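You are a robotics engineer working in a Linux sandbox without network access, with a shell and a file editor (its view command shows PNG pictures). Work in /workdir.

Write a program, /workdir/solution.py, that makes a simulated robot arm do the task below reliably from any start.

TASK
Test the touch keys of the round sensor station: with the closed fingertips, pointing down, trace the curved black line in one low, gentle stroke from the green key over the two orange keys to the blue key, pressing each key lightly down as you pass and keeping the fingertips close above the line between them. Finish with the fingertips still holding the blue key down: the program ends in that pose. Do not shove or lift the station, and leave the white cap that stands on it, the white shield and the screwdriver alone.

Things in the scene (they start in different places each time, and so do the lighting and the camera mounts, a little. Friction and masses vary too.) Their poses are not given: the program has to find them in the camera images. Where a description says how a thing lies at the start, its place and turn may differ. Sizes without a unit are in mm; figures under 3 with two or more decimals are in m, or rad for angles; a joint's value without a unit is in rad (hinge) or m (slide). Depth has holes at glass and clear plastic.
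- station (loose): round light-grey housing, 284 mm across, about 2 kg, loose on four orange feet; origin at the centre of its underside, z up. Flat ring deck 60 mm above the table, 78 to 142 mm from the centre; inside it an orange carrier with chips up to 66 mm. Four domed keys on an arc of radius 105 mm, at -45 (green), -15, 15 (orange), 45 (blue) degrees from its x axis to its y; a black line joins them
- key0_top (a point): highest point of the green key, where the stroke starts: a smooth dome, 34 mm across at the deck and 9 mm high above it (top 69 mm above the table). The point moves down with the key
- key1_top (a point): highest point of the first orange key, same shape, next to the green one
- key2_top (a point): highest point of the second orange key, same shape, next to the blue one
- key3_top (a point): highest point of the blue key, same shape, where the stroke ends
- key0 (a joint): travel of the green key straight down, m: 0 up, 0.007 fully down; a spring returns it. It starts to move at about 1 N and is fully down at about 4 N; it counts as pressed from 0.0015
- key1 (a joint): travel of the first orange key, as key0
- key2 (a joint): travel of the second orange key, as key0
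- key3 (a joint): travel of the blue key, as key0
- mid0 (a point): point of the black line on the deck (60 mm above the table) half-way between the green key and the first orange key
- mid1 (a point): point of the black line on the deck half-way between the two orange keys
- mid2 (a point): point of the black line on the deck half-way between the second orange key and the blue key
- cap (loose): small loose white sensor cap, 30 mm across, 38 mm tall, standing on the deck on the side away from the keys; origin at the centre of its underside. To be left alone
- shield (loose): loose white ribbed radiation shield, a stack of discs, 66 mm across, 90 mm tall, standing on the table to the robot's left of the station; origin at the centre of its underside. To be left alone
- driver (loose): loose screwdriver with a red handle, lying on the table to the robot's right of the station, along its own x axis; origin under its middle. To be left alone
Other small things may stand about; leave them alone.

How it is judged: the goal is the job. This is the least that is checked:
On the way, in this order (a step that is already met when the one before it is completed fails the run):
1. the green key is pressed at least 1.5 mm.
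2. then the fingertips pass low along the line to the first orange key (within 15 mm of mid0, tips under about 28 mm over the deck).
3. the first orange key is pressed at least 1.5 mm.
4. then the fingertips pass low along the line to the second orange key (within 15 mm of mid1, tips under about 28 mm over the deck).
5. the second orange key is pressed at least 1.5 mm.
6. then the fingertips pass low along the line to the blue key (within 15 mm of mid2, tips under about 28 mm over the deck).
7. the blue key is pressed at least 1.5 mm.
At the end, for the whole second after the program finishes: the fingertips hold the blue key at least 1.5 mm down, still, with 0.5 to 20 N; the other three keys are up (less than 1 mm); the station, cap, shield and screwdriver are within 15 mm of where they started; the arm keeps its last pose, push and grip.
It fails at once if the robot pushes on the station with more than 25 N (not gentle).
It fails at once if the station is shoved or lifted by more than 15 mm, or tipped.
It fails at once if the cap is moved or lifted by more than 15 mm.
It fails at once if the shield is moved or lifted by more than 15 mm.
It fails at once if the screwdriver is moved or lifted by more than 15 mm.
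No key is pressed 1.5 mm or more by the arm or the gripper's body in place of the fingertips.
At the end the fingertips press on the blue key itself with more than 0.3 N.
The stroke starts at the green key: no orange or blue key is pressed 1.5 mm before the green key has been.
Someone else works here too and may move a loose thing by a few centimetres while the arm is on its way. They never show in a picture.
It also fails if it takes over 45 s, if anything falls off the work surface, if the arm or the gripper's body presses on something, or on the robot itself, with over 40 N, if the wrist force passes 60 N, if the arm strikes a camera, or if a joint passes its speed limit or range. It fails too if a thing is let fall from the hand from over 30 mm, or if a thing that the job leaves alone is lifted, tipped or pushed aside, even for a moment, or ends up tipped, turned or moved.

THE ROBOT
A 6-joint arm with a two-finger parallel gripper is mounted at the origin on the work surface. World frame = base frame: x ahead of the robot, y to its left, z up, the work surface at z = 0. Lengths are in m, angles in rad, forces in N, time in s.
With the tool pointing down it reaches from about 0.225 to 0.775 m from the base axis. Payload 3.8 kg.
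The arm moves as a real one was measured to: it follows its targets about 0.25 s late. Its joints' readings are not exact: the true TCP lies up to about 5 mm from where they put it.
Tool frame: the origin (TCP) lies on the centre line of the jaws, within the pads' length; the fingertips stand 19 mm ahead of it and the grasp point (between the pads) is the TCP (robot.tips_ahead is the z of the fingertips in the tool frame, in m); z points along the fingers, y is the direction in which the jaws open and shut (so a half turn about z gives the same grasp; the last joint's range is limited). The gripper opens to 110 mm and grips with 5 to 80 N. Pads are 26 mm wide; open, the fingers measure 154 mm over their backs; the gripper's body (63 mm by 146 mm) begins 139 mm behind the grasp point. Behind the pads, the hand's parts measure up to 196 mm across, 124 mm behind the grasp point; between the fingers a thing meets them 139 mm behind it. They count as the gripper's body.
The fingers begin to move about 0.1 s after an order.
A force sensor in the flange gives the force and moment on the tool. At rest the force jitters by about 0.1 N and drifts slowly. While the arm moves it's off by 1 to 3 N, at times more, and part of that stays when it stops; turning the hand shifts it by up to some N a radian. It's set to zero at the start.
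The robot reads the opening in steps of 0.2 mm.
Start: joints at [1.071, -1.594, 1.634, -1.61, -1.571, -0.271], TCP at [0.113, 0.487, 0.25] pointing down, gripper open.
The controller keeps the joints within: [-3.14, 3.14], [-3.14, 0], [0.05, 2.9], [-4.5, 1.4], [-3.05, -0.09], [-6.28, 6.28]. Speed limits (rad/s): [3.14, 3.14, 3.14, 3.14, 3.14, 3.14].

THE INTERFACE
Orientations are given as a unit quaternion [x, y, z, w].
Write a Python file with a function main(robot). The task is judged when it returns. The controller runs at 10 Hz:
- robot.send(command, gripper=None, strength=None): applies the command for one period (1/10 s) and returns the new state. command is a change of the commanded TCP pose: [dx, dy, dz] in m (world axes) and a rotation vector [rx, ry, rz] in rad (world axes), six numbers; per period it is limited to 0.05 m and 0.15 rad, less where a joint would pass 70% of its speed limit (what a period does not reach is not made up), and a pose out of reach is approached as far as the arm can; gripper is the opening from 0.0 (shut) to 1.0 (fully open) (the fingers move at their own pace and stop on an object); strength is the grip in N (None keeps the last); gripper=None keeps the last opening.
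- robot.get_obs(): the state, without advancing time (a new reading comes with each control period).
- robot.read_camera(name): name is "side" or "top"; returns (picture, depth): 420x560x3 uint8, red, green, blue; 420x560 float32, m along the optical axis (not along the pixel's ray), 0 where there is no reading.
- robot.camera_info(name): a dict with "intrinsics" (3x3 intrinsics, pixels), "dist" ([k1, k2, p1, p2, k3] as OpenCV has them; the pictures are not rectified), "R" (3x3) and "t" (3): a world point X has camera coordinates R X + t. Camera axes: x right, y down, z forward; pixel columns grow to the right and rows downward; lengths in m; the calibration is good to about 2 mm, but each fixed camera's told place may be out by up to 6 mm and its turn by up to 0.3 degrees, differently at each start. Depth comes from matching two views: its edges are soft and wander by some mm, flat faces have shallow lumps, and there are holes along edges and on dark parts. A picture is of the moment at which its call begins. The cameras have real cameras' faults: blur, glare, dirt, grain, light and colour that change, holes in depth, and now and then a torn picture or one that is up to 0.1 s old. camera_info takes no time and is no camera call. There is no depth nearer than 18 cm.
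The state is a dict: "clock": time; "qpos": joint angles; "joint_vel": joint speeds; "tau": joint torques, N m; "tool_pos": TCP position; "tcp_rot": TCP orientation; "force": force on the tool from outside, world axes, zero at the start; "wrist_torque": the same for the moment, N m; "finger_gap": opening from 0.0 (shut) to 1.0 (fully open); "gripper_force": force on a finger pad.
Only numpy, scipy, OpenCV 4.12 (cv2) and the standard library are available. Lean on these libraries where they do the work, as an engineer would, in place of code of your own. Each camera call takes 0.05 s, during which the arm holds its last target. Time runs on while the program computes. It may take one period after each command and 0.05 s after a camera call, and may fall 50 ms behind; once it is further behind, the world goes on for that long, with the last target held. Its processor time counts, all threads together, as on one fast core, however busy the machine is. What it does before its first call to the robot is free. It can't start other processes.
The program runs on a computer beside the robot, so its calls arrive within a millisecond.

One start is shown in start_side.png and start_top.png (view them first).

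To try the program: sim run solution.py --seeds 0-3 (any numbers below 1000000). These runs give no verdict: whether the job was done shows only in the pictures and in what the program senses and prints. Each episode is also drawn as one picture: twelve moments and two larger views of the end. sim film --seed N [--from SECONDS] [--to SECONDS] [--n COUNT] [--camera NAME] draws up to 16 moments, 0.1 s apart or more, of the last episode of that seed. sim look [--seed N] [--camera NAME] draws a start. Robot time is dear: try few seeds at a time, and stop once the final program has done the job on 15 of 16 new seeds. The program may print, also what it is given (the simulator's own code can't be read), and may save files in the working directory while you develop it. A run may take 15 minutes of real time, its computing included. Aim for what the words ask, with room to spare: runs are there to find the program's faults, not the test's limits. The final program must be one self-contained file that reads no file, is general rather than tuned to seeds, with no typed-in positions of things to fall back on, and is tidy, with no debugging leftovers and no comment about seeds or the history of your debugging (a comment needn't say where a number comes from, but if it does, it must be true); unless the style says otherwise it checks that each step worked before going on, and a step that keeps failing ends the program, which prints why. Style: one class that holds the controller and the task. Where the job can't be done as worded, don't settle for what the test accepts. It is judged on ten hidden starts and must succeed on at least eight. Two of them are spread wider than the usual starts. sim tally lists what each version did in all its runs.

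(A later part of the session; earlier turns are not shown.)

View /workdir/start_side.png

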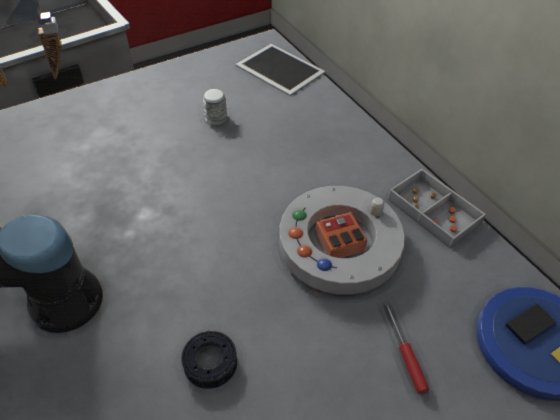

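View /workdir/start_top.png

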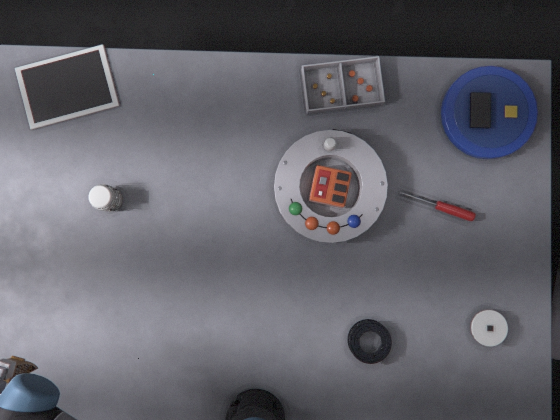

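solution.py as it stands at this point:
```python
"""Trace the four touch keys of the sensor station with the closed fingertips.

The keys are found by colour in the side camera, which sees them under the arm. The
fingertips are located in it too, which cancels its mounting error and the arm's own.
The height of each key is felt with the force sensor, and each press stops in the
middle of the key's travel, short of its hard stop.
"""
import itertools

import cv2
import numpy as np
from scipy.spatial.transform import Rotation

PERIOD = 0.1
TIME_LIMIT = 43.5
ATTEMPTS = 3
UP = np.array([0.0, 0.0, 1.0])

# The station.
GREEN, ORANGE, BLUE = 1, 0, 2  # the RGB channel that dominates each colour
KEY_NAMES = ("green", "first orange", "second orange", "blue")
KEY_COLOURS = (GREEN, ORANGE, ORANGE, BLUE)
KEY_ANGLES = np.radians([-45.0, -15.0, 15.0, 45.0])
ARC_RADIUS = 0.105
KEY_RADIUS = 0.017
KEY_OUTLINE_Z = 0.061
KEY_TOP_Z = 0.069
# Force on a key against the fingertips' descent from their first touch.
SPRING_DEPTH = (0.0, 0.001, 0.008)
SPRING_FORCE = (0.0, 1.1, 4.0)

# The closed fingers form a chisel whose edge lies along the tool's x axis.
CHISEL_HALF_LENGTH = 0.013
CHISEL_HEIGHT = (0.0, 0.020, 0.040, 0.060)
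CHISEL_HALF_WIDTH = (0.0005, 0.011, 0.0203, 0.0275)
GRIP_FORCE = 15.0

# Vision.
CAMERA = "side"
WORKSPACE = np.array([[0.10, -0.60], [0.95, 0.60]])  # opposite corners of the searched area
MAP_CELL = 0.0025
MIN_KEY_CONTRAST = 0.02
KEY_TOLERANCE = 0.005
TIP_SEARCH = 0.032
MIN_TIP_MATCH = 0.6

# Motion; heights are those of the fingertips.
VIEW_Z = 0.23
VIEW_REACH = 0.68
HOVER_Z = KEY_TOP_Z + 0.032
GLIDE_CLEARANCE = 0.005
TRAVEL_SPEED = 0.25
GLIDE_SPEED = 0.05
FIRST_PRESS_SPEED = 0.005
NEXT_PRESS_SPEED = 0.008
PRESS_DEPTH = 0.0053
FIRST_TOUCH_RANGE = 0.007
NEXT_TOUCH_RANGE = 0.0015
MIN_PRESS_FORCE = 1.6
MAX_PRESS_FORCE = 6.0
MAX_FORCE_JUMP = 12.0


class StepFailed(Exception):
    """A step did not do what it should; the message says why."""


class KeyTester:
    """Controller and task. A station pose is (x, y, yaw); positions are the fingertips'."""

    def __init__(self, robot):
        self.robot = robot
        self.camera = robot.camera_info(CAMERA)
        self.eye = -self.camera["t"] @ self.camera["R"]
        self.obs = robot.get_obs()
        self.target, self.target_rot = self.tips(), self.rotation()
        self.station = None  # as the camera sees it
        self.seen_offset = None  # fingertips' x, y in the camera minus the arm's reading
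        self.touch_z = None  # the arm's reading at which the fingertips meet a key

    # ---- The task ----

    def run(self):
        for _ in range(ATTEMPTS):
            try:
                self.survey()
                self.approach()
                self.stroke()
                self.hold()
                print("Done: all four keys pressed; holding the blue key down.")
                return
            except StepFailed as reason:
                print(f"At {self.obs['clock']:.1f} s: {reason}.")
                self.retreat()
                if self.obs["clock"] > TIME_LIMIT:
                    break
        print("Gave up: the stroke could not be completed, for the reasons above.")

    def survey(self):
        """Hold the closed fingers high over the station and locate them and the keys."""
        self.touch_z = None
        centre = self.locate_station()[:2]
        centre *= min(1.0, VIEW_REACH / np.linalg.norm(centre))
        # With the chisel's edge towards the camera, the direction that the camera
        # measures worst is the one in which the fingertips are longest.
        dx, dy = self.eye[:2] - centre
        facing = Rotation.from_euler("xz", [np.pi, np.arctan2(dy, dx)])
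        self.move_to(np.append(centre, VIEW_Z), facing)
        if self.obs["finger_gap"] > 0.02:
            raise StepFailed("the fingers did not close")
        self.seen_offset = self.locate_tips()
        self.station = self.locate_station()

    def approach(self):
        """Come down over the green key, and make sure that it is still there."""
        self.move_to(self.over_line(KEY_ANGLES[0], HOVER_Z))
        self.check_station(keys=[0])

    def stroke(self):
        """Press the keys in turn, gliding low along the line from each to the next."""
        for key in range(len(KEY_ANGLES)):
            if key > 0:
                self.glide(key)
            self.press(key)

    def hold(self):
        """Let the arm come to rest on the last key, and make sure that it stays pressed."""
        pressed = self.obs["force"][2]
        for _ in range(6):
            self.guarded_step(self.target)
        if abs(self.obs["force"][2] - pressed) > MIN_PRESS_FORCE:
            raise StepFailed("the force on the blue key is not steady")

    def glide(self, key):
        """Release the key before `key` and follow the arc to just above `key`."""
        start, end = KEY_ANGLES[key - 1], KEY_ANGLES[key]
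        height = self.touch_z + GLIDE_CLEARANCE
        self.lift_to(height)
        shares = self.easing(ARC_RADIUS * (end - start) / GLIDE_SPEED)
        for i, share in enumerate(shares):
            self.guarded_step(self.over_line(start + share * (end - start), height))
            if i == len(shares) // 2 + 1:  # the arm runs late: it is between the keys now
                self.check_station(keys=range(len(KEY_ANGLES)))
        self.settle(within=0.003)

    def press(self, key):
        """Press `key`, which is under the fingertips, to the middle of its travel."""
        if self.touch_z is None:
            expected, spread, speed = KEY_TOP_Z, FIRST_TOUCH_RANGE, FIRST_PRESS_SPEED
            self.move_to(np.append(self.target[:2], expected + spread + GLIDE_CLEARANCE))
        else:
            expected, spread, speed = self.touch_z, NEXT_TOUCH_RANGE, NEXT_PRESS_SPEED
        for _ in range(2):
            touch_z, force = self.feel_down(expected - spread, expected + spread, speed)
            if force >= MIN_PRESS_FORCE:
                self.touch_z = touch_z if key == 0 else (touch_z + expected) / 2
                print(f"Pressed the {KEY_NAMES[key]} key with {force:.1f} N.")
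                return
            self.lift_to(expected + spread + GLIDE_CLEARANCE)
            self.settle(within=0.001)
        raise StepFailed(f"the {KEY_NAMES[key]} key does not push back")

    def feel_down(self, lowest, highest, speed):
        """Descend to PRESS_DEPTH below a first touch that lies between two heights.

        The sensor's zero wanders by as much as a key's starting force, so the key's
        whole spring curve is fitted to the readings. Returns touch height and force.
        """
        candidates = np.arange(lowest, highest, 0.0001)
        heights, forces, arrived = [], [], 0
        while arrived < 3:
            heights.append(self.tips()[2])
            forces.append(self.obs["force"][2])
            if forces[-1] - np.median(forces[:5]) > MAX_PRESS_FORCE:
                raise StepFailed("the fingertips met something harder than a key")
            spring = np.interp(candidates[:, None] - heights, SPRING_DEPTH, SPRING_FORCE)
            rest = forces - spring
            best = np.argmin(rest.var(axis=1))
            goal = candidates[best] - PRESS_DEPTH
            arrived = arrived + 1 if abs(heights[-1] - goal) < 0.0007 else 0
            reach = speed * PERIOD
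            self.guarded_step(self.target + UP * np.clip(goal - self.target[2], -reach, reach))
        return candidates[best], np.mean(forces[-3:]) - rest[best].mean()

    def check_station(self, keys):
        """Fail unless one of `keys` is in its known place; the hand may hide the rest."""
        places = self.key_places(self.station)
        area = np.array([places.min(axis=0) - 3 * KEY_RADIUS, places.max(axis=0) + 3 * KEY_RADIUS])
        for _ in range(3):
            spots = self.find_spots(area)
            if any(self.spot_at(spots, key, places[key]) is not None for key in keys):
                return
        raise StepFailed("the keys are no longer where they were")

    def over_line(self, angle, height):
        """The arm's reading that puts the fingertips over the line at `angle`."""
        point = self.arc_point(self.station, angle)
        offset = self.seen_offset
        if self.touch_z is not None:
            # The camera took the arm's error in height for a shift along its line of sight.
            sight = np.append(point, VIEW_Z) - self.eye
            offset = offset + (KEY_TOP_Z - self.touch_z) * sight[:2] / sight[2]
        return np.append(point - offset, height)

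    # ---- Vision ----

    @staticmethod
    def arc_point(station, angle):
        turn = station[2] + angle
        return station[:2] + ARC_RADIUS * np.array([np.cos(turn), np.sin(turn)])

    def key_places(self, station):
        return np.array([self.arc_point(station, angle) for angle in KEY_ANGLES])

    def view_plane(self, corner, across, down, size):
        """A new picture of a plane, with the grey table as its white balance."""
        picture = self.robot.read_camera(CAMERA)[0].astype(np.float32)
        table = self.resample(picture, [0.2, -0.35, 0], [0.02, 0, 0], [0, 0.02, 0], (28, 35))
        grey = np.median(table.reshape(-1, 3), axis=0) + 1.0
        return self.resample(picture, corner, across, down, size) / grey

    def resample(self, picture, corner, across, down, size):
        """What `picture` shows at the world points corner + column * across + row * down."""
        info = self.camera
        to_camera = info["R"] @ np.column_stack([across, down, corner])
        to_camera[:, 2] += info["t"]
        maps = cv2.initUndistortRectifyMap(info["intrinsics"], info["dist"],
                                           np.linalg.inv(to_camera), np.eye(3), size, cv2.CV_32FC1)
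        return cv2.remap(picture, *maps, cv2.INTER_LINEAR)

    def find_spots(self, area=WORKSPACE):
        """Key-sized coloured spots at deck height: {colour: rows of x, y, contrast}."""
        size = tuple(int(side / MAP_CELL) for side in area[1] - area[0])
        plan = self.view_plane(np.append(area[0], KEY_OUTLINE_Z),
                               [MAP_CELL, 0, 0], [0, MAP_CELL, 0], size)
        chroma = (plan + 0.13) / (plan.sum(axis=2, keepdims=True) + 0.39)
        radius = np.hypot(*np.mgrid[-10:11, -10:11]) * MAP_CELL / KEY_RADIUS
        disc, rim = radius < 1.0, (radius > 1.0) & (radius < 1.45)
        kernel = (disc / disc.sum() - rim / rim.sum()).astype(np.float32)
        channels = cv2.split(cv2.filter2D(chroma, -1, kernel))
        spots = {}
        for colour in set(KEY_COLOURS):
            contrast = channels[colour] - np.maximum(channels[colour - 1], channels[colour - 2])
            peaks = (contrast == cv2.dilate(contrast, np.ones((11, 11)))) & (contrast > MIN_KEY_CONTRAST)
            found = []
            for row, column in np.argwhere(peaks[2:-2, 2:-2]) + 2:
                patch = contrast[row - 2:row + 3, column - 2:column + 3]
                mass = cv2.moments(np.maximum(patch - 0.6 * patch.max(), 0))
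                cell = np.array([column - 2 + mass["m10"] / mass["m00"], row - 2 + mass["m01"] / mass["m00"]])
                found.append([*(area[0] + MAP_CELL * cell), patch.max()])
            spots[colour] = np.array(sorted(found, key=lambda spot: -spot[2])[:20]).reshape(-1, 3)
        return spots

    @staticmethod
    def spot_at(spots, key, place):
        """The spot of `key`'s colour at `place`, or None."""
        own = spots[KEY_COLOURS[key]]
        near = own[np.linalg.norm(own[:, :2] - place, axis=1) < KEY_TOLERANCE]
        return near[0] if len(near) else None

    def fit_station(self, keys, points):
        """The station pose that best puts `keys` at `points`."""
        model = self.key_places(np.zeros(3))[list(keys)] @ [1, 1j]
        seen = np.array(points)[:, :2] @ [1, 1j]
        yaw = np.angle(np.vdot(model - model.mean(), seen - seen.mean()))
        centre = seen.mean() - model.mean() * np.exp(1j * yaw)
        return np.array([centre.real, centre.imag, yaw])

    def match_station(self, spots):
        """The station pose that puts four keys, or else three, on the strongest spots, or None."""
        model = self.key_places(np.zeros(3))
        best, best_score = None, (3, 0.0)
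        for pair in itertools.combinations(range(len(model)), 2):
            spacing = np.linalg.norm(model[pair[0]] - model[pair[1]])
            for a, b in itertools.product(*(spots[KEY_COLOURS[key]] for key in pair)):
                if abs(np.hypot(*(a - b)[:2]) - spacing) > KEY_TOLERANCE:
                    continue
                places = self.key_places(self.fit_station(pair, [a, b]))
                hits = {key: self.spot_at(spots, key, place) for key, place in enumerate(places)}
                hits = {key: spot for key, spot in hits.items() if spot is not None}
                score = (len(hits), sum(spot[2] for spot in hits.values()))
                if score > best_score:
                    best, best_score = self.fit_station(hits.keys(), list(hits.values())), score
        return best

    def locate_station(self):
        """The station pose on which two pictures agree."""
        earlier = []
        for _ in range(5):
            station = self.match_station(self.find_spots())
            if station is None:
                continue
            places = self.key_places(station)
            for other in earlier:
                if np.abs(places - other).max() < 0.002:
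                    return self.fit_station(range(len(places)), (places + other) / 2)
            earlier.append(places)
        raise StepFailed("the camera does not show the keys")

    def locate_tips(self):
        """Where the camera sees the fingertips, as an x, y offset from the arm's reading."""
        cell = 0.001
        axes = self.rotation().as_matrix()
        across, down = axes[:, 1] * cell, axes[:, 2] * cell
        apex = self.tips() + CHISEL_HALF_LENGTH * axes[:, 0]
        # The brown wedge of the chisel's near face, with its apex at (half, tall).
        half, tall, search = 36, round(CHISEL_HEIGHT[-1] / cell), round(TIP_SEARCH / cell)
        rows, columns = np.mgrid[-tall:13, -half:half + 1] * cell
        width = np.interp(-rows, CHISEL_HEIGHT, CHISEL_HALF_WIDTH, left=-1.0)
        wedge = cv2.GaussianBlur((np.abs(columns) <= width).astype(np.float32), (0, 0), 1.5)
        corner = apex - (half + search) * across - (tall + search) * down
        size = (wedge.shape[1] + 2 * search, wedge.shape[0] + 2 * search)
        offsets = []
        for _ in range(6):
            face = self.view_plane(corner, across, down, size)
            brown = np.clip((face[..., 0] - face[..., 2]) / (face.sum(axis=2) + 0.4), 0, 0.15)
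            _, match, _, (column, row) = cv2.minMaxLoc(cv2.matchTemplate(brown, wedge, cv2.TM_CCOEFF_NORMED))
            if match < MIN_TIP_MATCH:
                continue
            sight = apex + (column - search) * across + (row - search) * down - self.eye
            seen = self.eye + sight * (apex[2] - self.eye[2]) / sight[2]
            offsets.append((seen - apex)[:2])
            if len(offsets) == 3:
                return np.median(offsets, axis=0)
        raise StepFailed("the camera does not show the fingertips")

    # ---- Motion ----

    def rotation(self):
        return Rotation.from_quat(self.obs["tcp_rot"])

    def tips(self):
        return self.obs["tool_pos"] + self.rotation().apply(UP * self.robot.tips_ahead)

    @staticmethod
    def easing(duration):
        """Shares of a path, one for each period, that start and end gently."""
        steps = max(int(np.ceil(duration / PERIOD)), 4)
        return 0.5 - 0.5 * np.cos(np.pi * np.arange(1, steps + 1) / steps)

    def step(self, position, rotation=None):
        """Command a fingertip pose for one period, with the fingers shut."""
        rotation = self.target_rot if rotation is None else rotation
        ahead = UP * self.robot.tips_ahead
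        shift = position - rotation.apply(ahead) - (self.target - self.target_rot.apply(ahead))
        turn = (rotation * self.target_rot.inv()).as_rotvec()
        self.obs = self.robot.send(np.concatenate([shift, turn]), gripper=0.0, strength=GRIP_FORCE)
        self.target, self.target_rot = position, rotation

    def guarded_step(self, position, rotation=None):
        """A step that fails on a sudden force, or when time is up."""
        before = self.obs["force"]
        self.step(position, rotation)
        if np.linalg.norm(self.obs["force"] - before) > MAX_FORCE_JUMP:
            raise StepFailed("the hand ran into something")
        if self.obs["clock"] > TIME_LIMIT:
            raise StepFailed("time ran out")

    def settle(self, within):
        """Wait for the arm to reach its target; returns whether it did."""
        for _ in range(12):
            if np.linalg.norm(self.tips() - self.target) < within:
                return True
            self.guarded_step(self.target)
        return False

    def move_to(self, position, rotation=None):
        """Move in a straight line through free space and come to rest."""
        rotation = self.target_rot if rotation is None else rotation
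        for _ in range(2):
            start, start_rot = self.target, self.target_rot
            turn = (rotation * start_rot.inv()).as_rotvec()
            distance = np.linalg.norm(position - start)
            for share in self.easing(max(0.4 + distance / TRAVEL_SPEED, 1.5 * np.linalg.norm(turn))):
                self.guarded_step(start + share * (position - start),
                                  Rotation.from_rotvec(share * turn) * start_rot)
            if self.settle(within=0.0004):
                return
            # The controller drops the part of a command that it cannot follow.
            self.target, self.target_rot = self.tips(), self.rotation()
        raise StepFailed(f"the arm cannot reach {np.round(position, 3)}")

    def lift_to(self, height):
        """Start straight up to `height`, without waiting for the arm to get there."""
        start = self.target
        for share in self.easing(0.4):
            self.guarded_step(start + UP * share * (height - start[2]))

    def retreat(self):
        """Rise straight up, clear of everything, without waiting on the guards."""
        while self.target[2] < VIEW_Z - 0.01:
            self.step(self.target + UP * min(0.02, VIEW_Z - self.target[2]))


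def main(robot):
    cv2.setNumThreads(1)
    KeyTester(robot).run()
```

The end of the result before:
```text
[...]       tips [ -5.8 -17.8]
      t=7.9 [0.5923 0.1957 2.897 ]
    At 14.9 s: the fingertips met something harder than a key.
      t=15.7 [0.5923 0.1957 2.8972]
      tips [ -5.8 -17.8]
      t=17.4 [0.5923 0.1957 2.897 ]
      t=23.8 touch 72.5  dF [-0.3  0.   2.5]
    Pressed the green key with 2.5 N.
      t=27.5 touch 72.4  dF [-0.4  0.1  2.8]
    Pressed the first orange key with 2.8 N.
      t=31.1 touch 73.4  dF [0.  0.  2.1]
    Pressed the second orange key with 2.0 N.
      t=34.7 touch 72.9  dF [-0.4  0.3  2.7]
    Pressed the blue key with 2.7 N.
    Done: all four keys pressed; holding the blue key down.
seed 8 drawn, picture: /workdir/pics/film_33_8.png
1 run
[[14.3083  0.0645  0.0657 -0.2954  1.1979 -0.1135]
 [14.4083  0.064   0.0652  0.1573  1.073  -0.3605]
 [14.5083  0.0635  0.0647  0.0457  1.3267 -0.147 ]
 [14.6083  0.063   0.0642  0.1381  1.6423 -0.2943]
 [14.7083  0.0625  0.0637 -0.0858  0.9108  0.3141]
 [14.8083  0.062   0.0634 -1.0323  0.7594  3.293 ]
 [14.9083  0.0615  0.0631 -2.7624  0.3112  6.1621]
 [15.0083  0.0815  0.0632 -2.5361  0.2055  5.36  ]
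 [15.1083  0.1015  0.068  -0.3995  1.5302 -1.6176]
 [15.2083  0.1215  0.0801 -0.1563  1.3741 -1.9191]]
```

```bash
cd /workdir; sed -i 's/^FIRST_TOUCH_RANGE = 0.007/FIRST_TOUCH_RANGE = 0.008/' solution.py; sim run solution.py --seeds 100-107 | grep -v printed
```

```text
seed 100: ran (22.72 s, 0.07 s of it while the program computed)
  peaks (forces smoothed over 0.04 s; joint_speed as a share of its limit): {'wrist_N': 2.82, 'joint_speed': 0.21}
    Pressed the green key with 2.7 N.
    Pressed the first orange key with 2.6 N.
    Pressed the second orange key with 2.6 N.
    Pressed the blue key with 2.7 N.
    Done: all four keys pressed; holding the blue key down.
seed 101: ran (23.05 s)
  peaks (forces smoothed over 0.04 s; joint_speed as a share of its limit): {'wrist_N': 2.7, 'joint_speed': 0.26}
    Pressed the green key with 3.0 N.
    Pressed the first orange key with 2.7 N.
    Pressed the second orange key with 2.9 N.
    Pressed the blue key with 3.0 N.
    Done: all four keys pressed; holding the blue key down.
seed 102: ran (22.72 s, 0.07 s of it while the program computed)
  peaks (forces smoothed over 0.04 s; joint_speed as a share of its limit): {'wrist_N': 2.66, 'joint_speed': 0.22}
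    Pressed the green key with 2.3 N.
    Pressed the first orange key with 2.6 N.
    Pressed the second orange key with 2.5 N.
    Pressed the blue key with 2.5 N.
    Done: all four keys pressed; holding the blue key down.
seed 103: ran (23.37 s, 0.12 s of it while the program computed)
  peaks (forces smoothed over 0.04 s; joint_speed as a share of its limit): {'wrist_N': 2.8, 'joint_speed': 0.29}
    Pressed the green key with 2.6 N.
    Pressed the first orange key with 2.6 N.
    Pressed the second orange key with 2.9 N.
    Pressed the blue key with 2.7 N.
    Done: all four keys pressed; holding the blue key down.
seed 104: ran (22.97 s, 0.23 s of it while the program computed)
  peaks (forces smoothed over 0.04 s; joint_speed as a share of its limit): {'wrist_N': 2.99, 'joint_speed': 0.23}
    Pressed the green key with 2.5 N.
    Pressed the first orange key with 2.6 N.
    Pressed the second orange key with 2.3 N.
    Pressed the blue key with 2.7 N.
    Done: all four keys pressed; holding the blue key down.
seed 105: ran (22.81 s, 0.16 s of it while the program computed)
  peaks (forces smoothed over 0.04 s; joint_speed as a share of its limit): {'wrist_N': 2.8, 'joint_speed': 0.23}
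    Pressed the green key with 2.6 N.
    Pressed the first orange key with 2.9 N.
    Pressed the second orange key with 2.8 N.
    Pressed the blue key with 2.2 N.
    Done: all four keys pressed; holding the blue key down.
seed 106: ran (23.89 s, 0.24 s of it while the program computed)
  peaks (forces smoothed over 0.04 s; joint_speed as a share of its limit): {'wrist_N': 2.94, 'joint_speed': 0.29}
    Pressed the green key with 2.3 N.
    Pressed the first orange key with 2.7 N.
    Pressed the second orange key with 2.7 N.
    Pressed the blue key with 2.6 N.
    Done: all four keys pressed; holding the blue key down.
seed 107: ran (23.52 s, 0.27 s of it while the program computed)
  peaks (forces smoothed over 0.04 s; joint_speed as a share of its limit): {'wrist_N': 3.12, 'joint_speed': 0.26}
    Pressed the green key with 3.1 N.
    Pressed the first orange key with 2.7 N.
    Pressed the second orange key with 2.6 N.
    Pressed the blue key with 2.6 N.
    Done: all four keys pressed; holding the blue key down.
seed 100 drawn, picture: /workdir/pics/film_41_100.png
seed 101 drawn, picture: /workdir/pics/film_41_101.png
seed 102 drawn, picture: /workdir/pics/film_41_102.png
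seed 103 drawn, picture: /workdir/pics/film_41_103.png
seed 104 drawn, picture: /workdir/pics/film_41_104.png
seed 105 drawn, picture: /workdir/pics/film_41_105.png
seed 106 drawn, picture: /workdir/pics/film_41_106.png
seed 107 drawn, picture: /workdir/pics/film_41_107.png
8 run
```

```bash
cd /workdir; sim run solution.py --seeds 108-115 | grep -v printed; cat > m.py <<'E'
import cv2,glob,numpy as np
for name,rg in(('a',range(100,108)),('b',range(108,116))):
    o=[]
    for s in rg:
        im=cv2.imread(glob.glob('pics/film_*_%d.png'%s)[0])
        o.append(np.hstack([cv2.resize(im[:225,:300],(533,400)),cv2.resize(im[675:,600:],(533,400))]))
    cv2.imwrite(name+'.png',np.vstack([np.hstack(o[i:i+2]) for i in range(0,8,2)]))
E
python3 m.py
```

View /workdir/a.png

View /workdir/b.png

```text
seed 108: ran (22.62 s, 0.17 s of it while the program computed)
  peaks (forces smoothed over 0.04 s; joint_speed as a share of its limit): {'wrist_N': 2.66, 'joint_speed': 0.23}
    Pressed the green key with 2.0 N.
    Pressed the first orange key with 2.3 N.
    Pressed the second orange key with 3.1 N.
    Pressed the blue key with 2.7 N.
    Done: all four keys pressed; holding the blue key down.
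seed 109: ran (22.81 s, 0.16 s of it while the program computed)
  peaks (forces smoothed over 0.04 s; joint_speed as a share of its limit): {'wrist_N': 2.96, 'joint_speed': 0.22}
    Pressed the green key with 2.9 N.
    Pressed the first orange key with 3.0 N.
    Pressed the second orange key with 2.8 N.
    Pressed the blue key with 2.9 N.
    Done: all four keys pressed; holding the blue key down.
seed 110: ran (22.72 s, 0.17 s of it while the program computed)
  peaks (forces smoothed over 0.04 s; joint_speed as a share of its limit): {'wrist_N': 2.69, 'joint_speed': 0.23}
    Pressed the green key with 2.5 N.
    Pressed the first orange key with 2.8 N.
    Pressed the second orange key with 2.8 N.
    Pressed the blue key with 2.3 N.
    Done: all four keys pressed; holding the blue key down.
seed 111: ran (23.17 s, 0.22 s of it while the program computed)
  peaks (forces smoothed over 0.04 s; joint_speed as a share of its limit): {'wrist_N': 2.82, 'joint_speed': 0.24}
    Pressed the green key with 2.8 N.
    Pressed the first orange key with 2.5 N.
    Pressed the second orange key with 2.5 N.
    Pressed the blue key with 2.7 N.
    Done: all four keys pressed; holding the blue key down.
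seed 112: ran (23.52 s, 0.17 s of it while the program computed)
  peaks (forces smoothed over 0.04 s; joint_speed as a share of its limit): {'wrist_N': 2.88, 'joint_speed': 0.24}
    Pressed the green key with 2.4 N.
    Pressed the first orange key with 3.4 N.
    Pressed the second orange key with 2.2 N.
    Pressed the blue key with 3.0 N.
    Done: all four keys pressed; holding the blue key down.
seed 113: ran (23.39 s, 0.14 s of it while the program computed)
  peaks (forces smoothed over 0.04 s; joint_speed as a share of its limit): {'wrist_N': 2.88, 'joint_speed': 0.23}
    Pressed the green key with 2.4 N.
    Pressed the first orange key with 2.8 N.
    Pressed the second orange key with 2.3 N.
    Pressed the blue key with 2.5 N.
    Done: all four keys pressed; holding the blue key down.
seed 114: ran (23.17 s, 0.12 s of it while the program computed)
  peaks (forces smoothed over 0.04 s; joint_speed as a share of its limit): {'wrist_N': 2.8, 'joint_speed': 0.27}
    Pressed the green key with 2.7 N.
    Pressed the first orange key with 2.3 N.
    Pressed the second orange key with 2.7 N.
    Pressed the blue key with 2.7 N.
    Done: all four keys pressed; holding the blue key down.
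seed 115: ran (23.42 s, 0.17 s of it while the program computed)
  peaks (forces smoothed over 0.04 s; joint_speed as a share of its limit): {'wrist_N': 2.83, 'joint_speed': 0.25}
    Pressed the green key with 2.7 N.
    Pressed the first orange key with 2.3 N.
    Pressed the second orange key with 2.5 N.
    Pressed the blue key with 2.5 N.
    Done: all four keys pressed; holding the blue key down.
seed 108 drawn, picture: /workdir/pics/film_49_108.png
seed 109 drawn, picture: /workdir/pics/film_49_109.png
seed 110 drawn, picture: /workdir/pics/film_49_110.png
seed 111 drawn, picture: /workdir/pics/film_49_111.png
seed 112 drawn, picture: /workdir/pics/film_49_112.png
seed 113 drawn, picture: /workdir/pics/film_49_113.png
seed 114 drawn, picture: /workdir/pics/film_49_114.png
seed 115 drawn, picture: /workdir/pics/film_49_115.png
8 run
```

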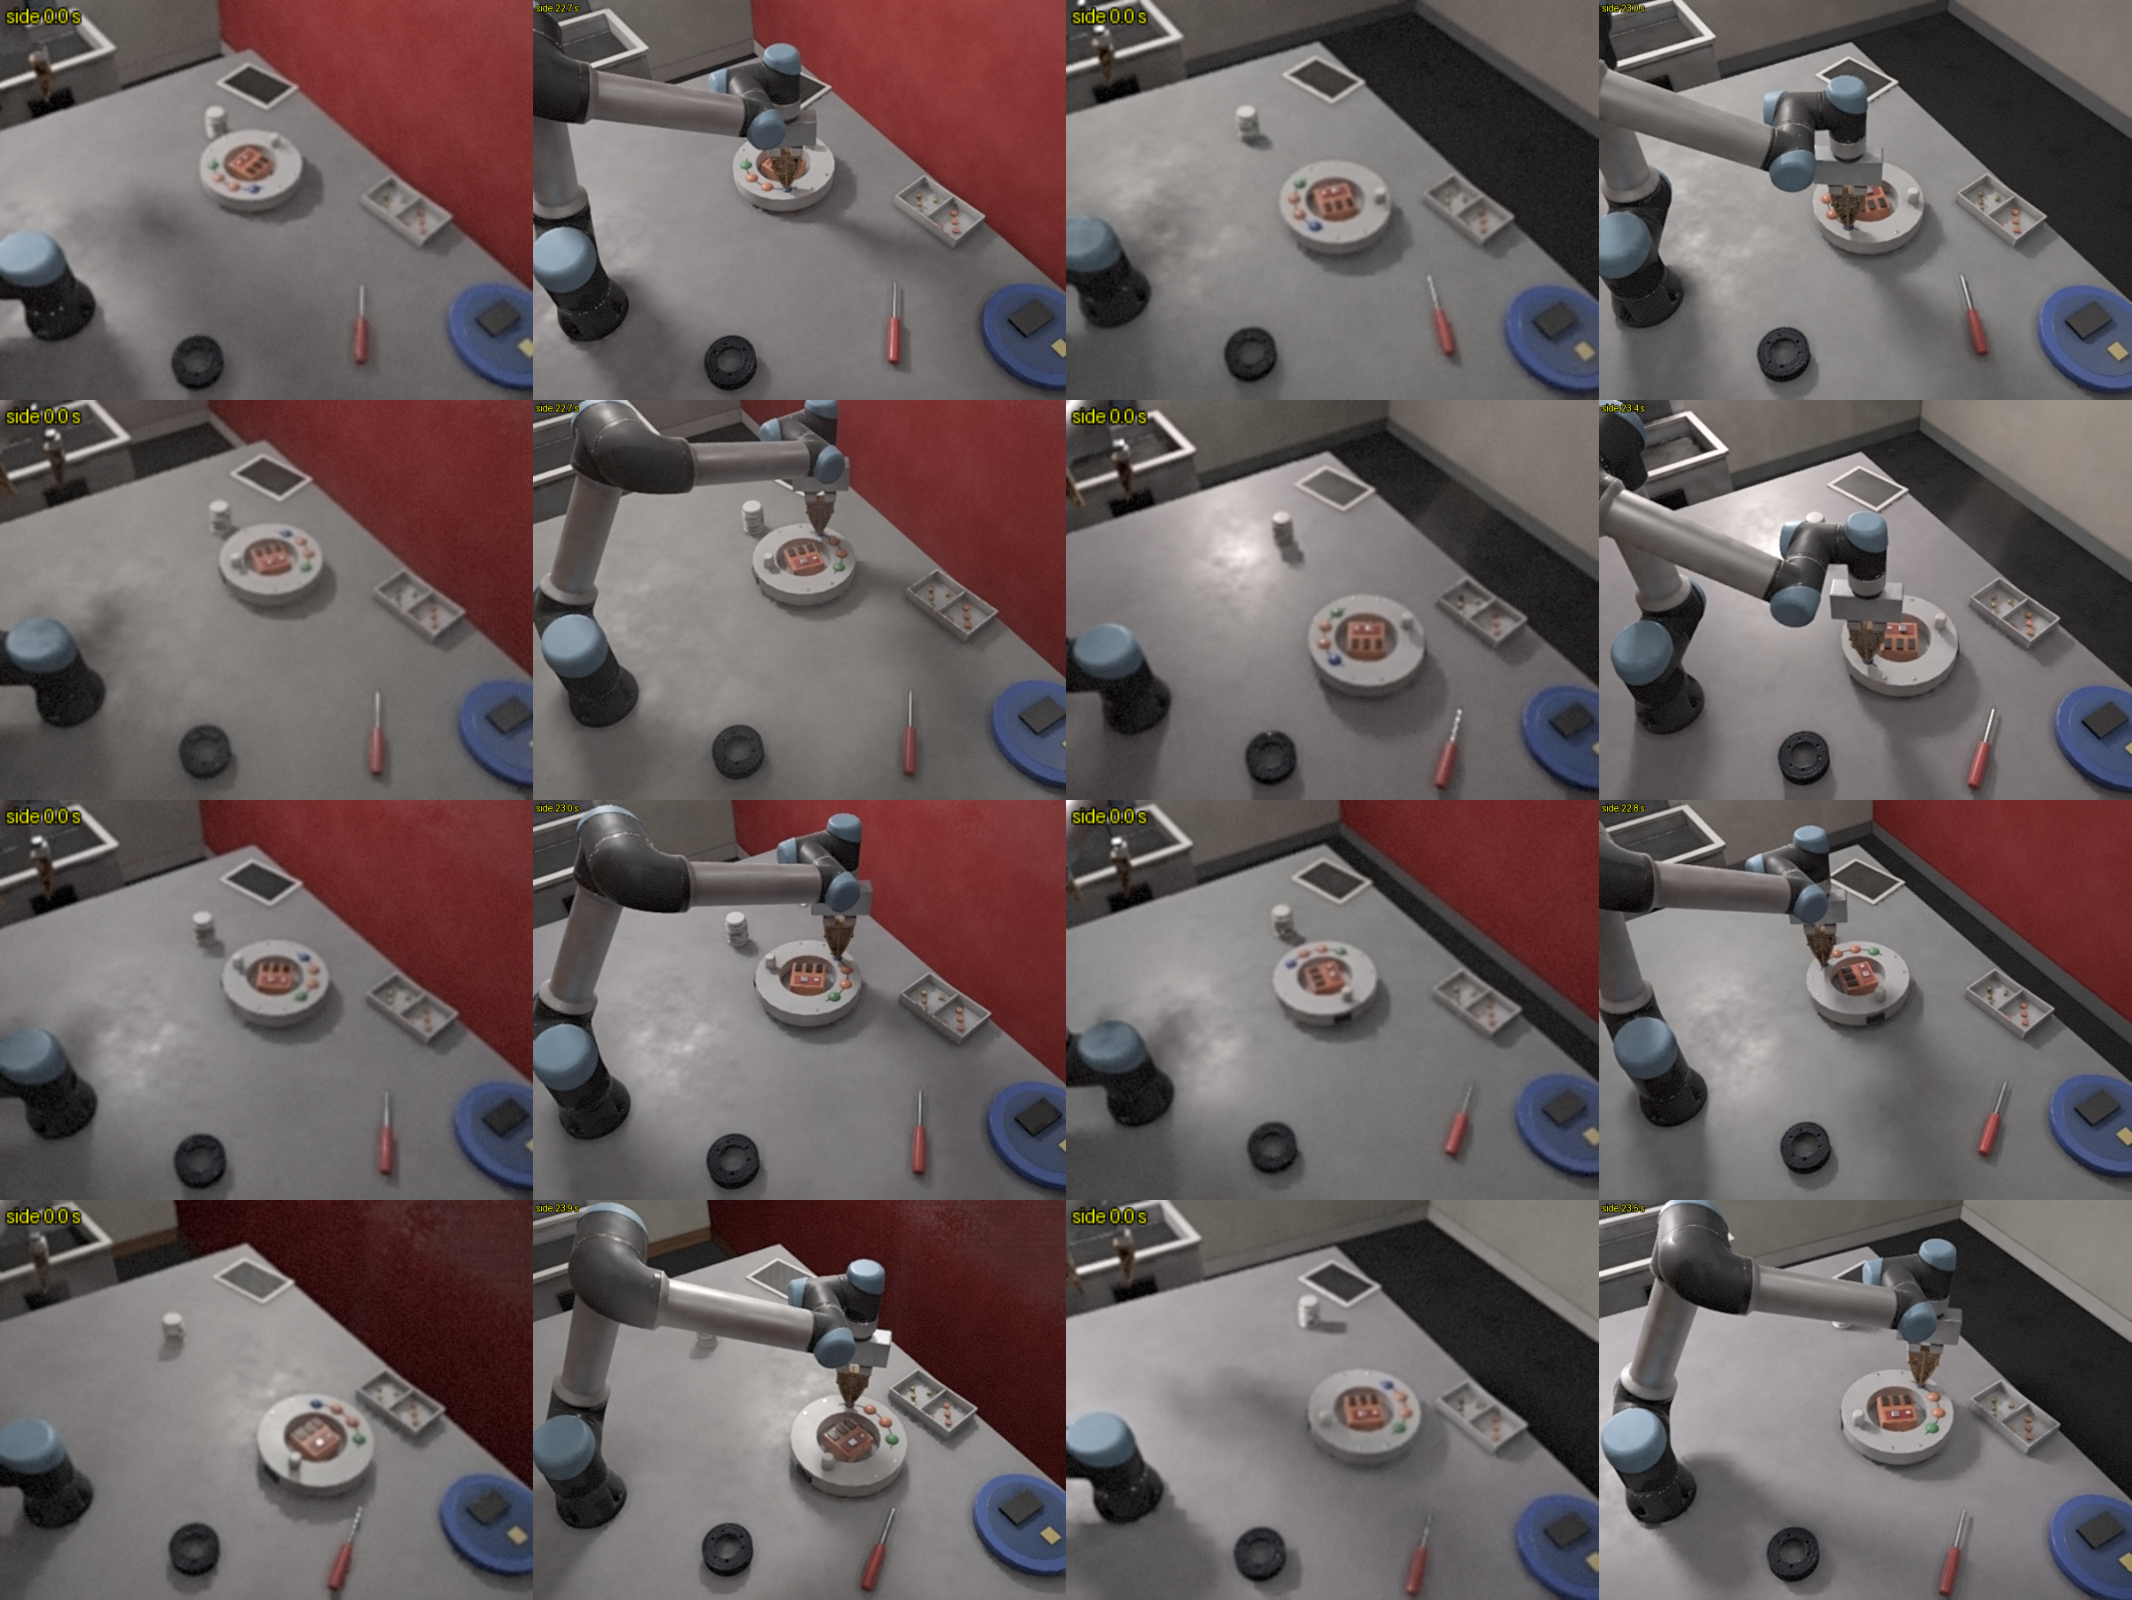

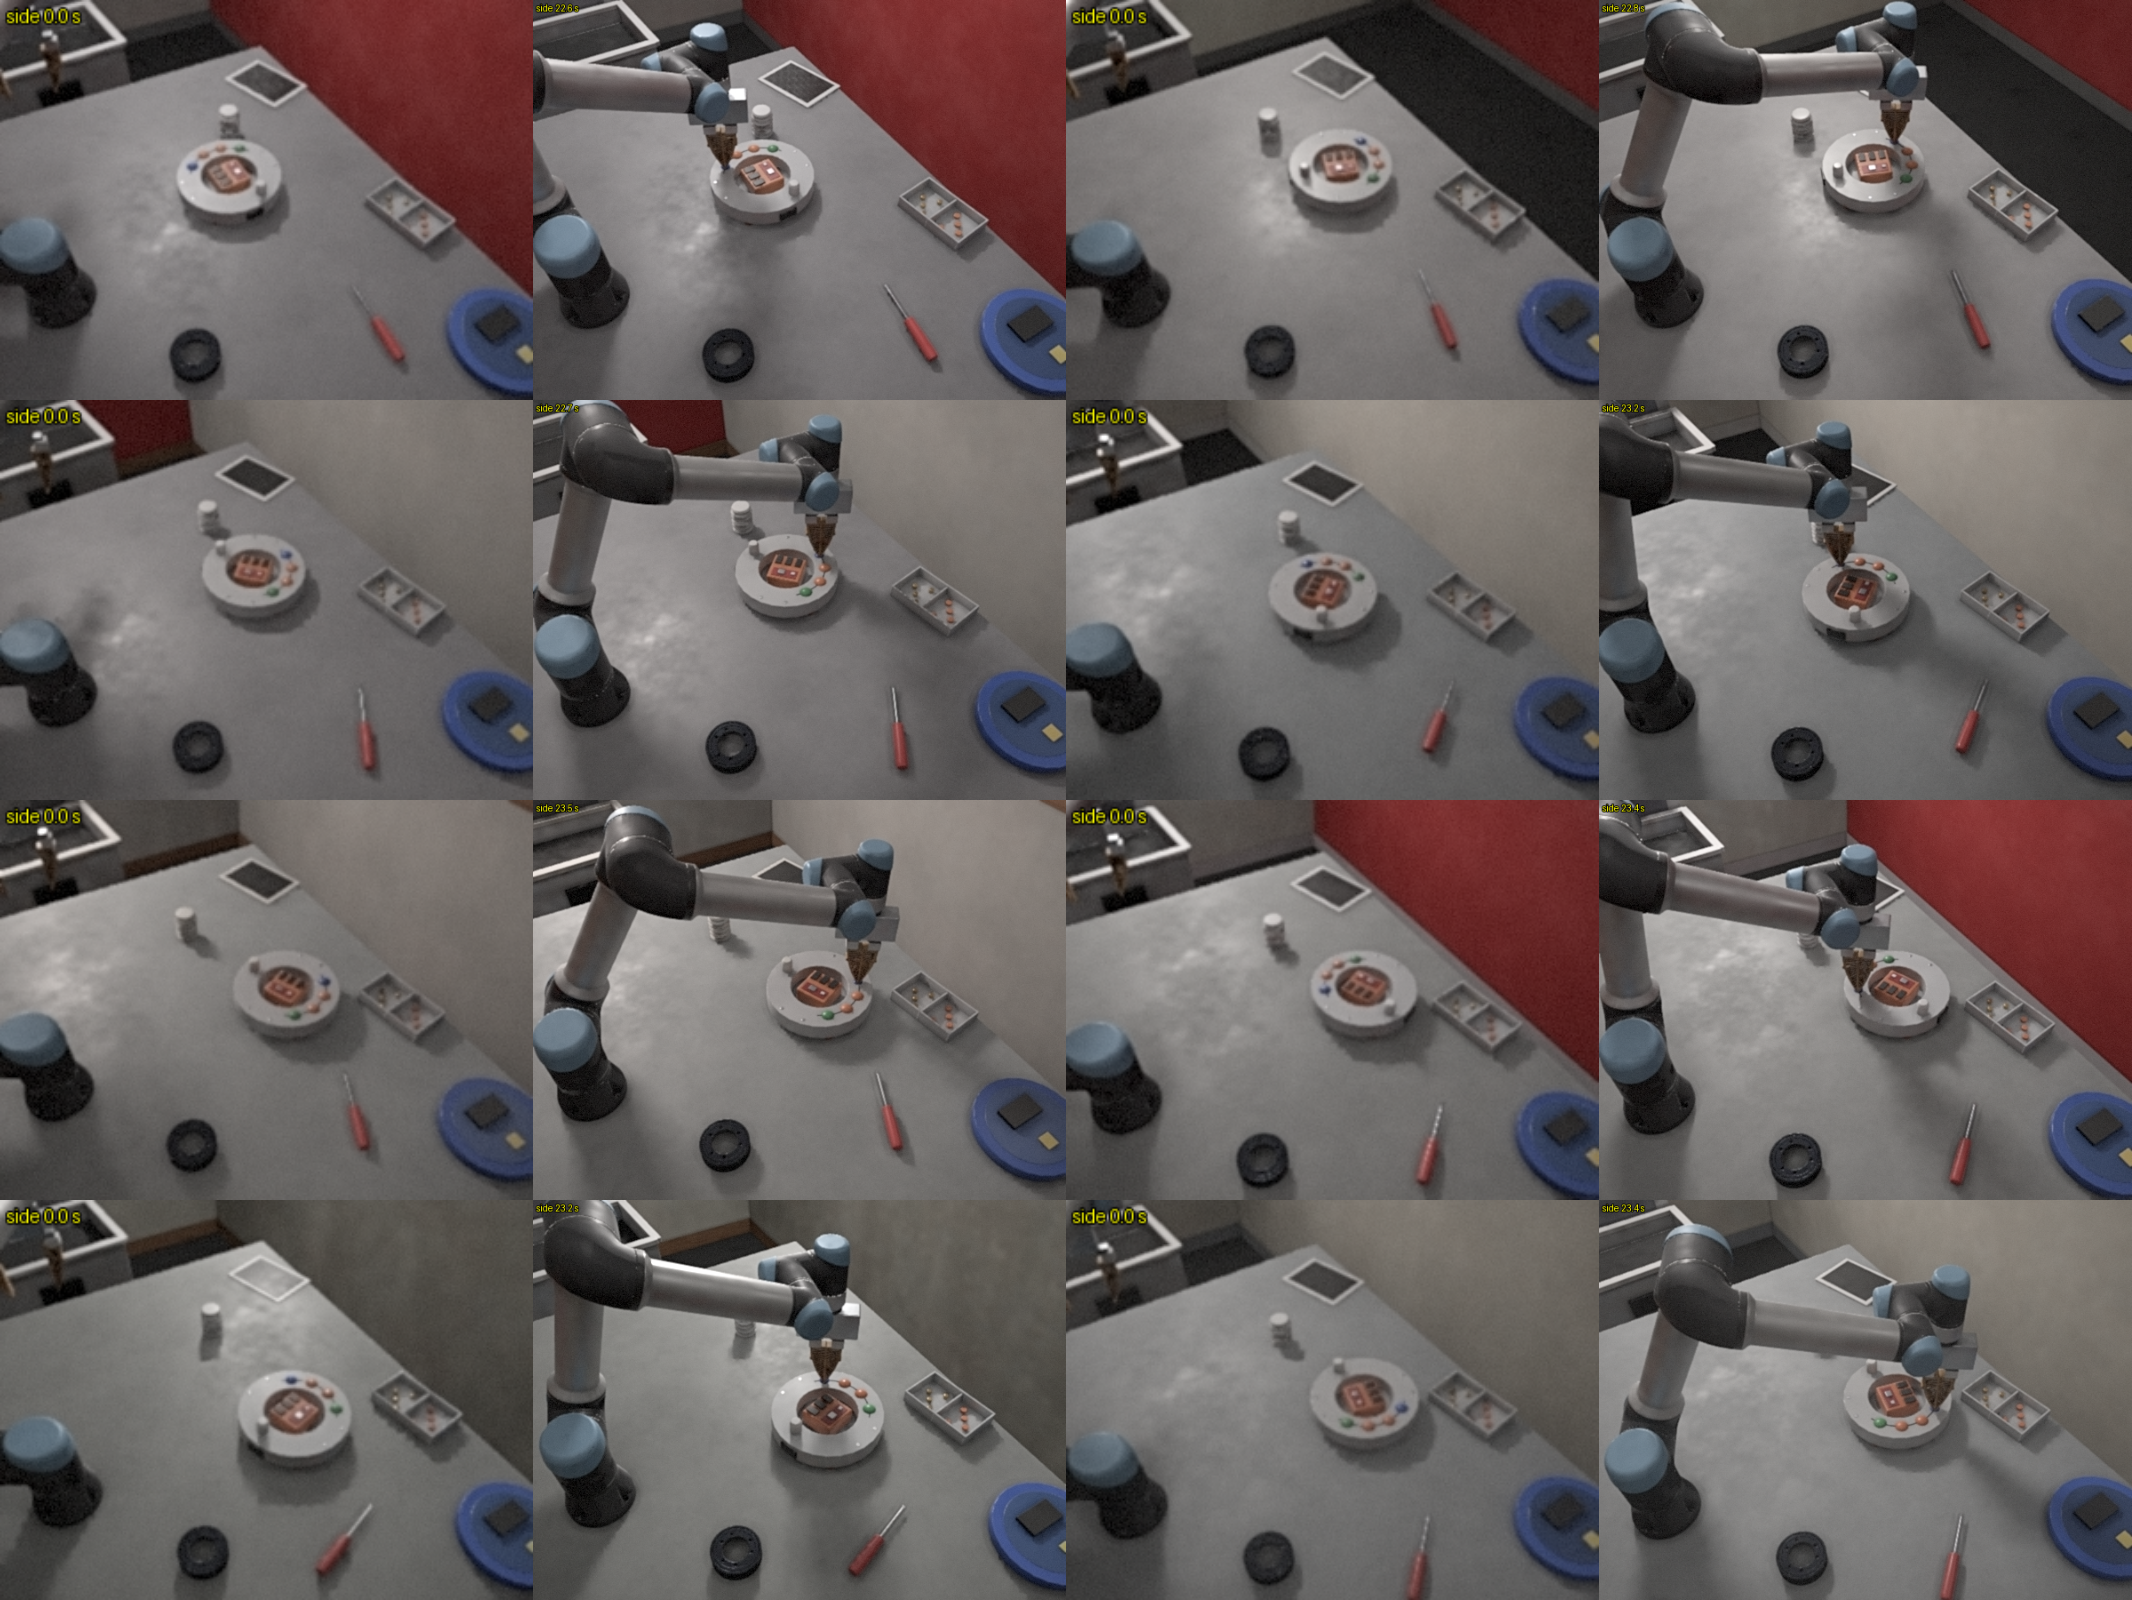

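```bash
cd /workdir; sim tally; sed -n 1,150p solution.py; grep -n -i -e seed -e debug -e pickle -e 'open(' solution.py; mkdir -p scratch; mv probe*.py v*.py off*.py dev*.py prof.py m.py sol_old.py *.txt o.prof a.png b.png old data scratch/; ls
```

```text
version 1, probe.py: 6 runs, on seeds 0-5; peak wrist force 0 N, highest fall 0 mm, largest shift of a thing to be left alone 0 mm
version 2, probe2.py: 3 runs, on seeds 0-2; peak wrist force 26 N, highest fall 0 mm, largest shift of a thing to be left alone 0 mm
version 3, dev.py: 4 runs, on seeds 0-3; peak wrist force 3 N, highest fall 0 mm, largest shift of a thing to be left alone 0 mm
version 4, dev.py: 6 runs, on seeds 4-9; peak wrist force 3 N, highest fall 0 mm, largest shift of a thing to be left alone 0 mm
version 5, dev2.py: 13 runs, on seeds 8,10-21; peak wrist force 1 N, highest fall 0 mm, largest shift of a thing to be left alone 0 mm
version 6, dev3.py: 1 runs, on seeds 8; peak wrist force 9 N, highest fall 0 mm, largest shift of a thing to be left alone 0 mm
version 7, solution.py as it stands: 16 runs, on seeds 100-115; peak wrist force 3 N, highest fall 0 mm, largest shift of a thing to be left alone 0 mm
"""Trace the four touch keys of the sensor station with the closed fingertips.

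The keys are found by colour in the side camera, which sees them under the arm. The
fingertips are located in it too, which cancels its mounting error and the arm's own.
The height of each key is felt with the force sensor, and each press stops in the
middle of the key's travel, short of its hard stop.
"""
import itertools

import cv2
import numpy as np
from scipy.spatial.transform import Rotation

PERIOD = 0.1
TIME_LIMIT = 43.5
ATTEMPTS = 3
UP = np.array([0.0, 0.0, 1.0])

# The station.
GREEN, ORANGE, BLUE = 1, 0, 2  # the RGB channel that dominates each colour
KEY_NAMES = ("green", "first orange", "second orange", "blue")
KEY_COLOURS = (GREEN, ORANGE, ORANGE, BLUE)
KEY_ANGLES = np.radians([-45.0, -15.0, 15.0, 45.0])
ARC_RADIUS = 0.105
KEY_RADIUS = 0.017
KEY_OUTLINE_Z = 0.061
KEY_TOP_Z = 0.069
# Force on a key against the fingertips' descent from their first touch.
SPRING_DEPTH = (0.0, 0.001, 0.008)
SPRING_FORCE = (0.0, 1.1, 4.0)

# The closed fingers form a chisel whose edge lies along the tool's x axis.
CHISEL_HALF_LENGTH = 0.013
CHISEL_HEIGHT = (0.0, 0.020, 0.040, 0.060)
CHISEL_HALF_WIDTH = (0.0005, 0.011, 0.0203, 0.0275)
GRIP_FORCE = 15.0

# Vision.
CAMERA = "side"
WORKSPACE = np.array([[0.10, -0.60], [0.95, 0.60]])  # opposite corners of the searched area
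MAP_CELL = 0.0025
MIN_KEY_CONTRAST = 0.02
KEY_TOLERANCE = 0.005
TIP_SEARCH = 0.032
MIN_TIP_MATCH = 0.6

# Motion; heights are those of the fingertips.
VIEW_Z = 0.23
VIEW_REACH = 0.68
HOVER_Z = KEY_TOP_Z + 0.032
GLIDE_CLEARANCE = 0.005
TRAVEL_SPEED = 0.25
GLIDE_SPEED = 0.05
FIRST_PRESS_SPEED = 0.005
NEXT_PRESS_SPEED = 0.008
PRESS_DEPTH = 0.0053
FIRST_TOUCH_RANGE = 0.008
NEXT_TOUCH_RANGE = 0.0015
MIN_PRESS_FORCE = 1.6
MAX_PRESS_FORCE = 6.0
MAX_FORCE_JUMP = 12.0


class StepFailed(Exception):
    """A step did not do what it should; the message says why."""


class KeyTester:
    """Controller and task. A station pose is (x, y, yaw); positions are the fingertips'."""

    def __init__(self, robot):
        self.robot = robot
        self.camera = robot.camera_info(CAMERA)
        self.eye = -self.camera["t"] @ self.camera["R"]
        self.obs = robot.get_obs()
        self.target, self.target_rot = self.tips(), self.rotation()
        self.station = None  # as the camera sees it
        self.seen_offset = None  # fingertips' x, y in the camera minus the arm's reading
        self.touch_z = None  # the arm's reading at which the fingertips meet a key

    # ---- The task ----

    def run(self):
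        for _ in range(ATTEMPTS):
            try:
                self.survey()
                self.approach()
                self.stroke()
                self.hold()
                print("Done: all four keys pressed; holding the blue key down.")
                return
            except StepFailed as reason:
                print(f"At {self.obs['clock']:.1f} s: {reason}.")
                self.retreat()
                if self.obs["clock"] > TIME_LIMIT:
                    break
        print("Gave up: the stroke could not be completed, for the reasons above.")

    def survey(self):
        """Hold the closed fingers high over the station and locate them and the keys."""
        self.touch_z = None
        centre = self.locate_station()[:2]
        centre *= min(1.0, VIEW_REACH / np.linalg.norm(centre))
        # With the chisel's edge towards the camera, the direction that the camera
        # measures worst is the one in which the fingertips are longest.
        dx, dy = self.eye[:2] - centre
        facing = Rotation.from_euler("xz", [np.pi, np.arctan2(dy, dx)])
        self.move_to(np.append(centre, VIEW_Z), facing)
        if self.obs["finger_gap"] > 0.02:
            raise StepFailed("the fingers did not close")
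        self.seen_offset = self.locate_tips()
        self.station = self.locate_station()

    def approach(self):
        """Come down over the green key, and make sure that it is still there."""
        self.move_to(self.over_line(KEY_ANGLES[0], HOVER_Z))
        self.check_station(keys=[0])

    def stroke(self):
        """Press the keys in turn, gliding low along the line from each to the next."""
        for key in range(len(KEY_ANGLES)):
            if key > 0:
                self.glide(key)
            self.press(key)

    def hold(self):
        """Let the arm come to rest on the last key, and make sure that it stays pressed."""
        pressed = self.obs["force"][2]
        for _ in range(6):
            self.guarded_step(self.target)
        if abs(self.obs["force"][2] - pressed) > MIN_PRESS_FORCE:
            raise StepFailed("the force on the blue key is not steady")

    def glide(self, key):
        """Release the key before `key` and follow the arc to just above `key`."""
        start, end = KEY_ANGLES[key - 1], KEY_ANGLES[key]
        height = self.touch_z + GLIDE_CLEARANCE
        self.lift_to(height)
        shares = self.easing(ARC_RADIUS * (end - start) / GLIDE_SPEED)
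        for i, share in enumerate(shares):
            self.guarded_step(self.over_line(start + share * (end - start), height))
            if i == len(shares) // 2 + 1:  # the arm runs late: it is between the keys now
                self.check_station(keys=range(len(KEY_ANGLES)))
        self.settle(within=0.003)

    def press(self, key):
        """Press `key`, which is under the fingertips, to the middle of its travel."""
        if self.touch_z is None:
            expected, spread, speed = KEY_TOP_Z, FIRST_TOUCH_RANGE, FIRST_PRESS_SPEED
            self.move_to(np.append(self.target[:2], expected + spread + GLIDE_CLEARANCE))
pics
scratch
solution.py
start_side.png
start_top.png
```

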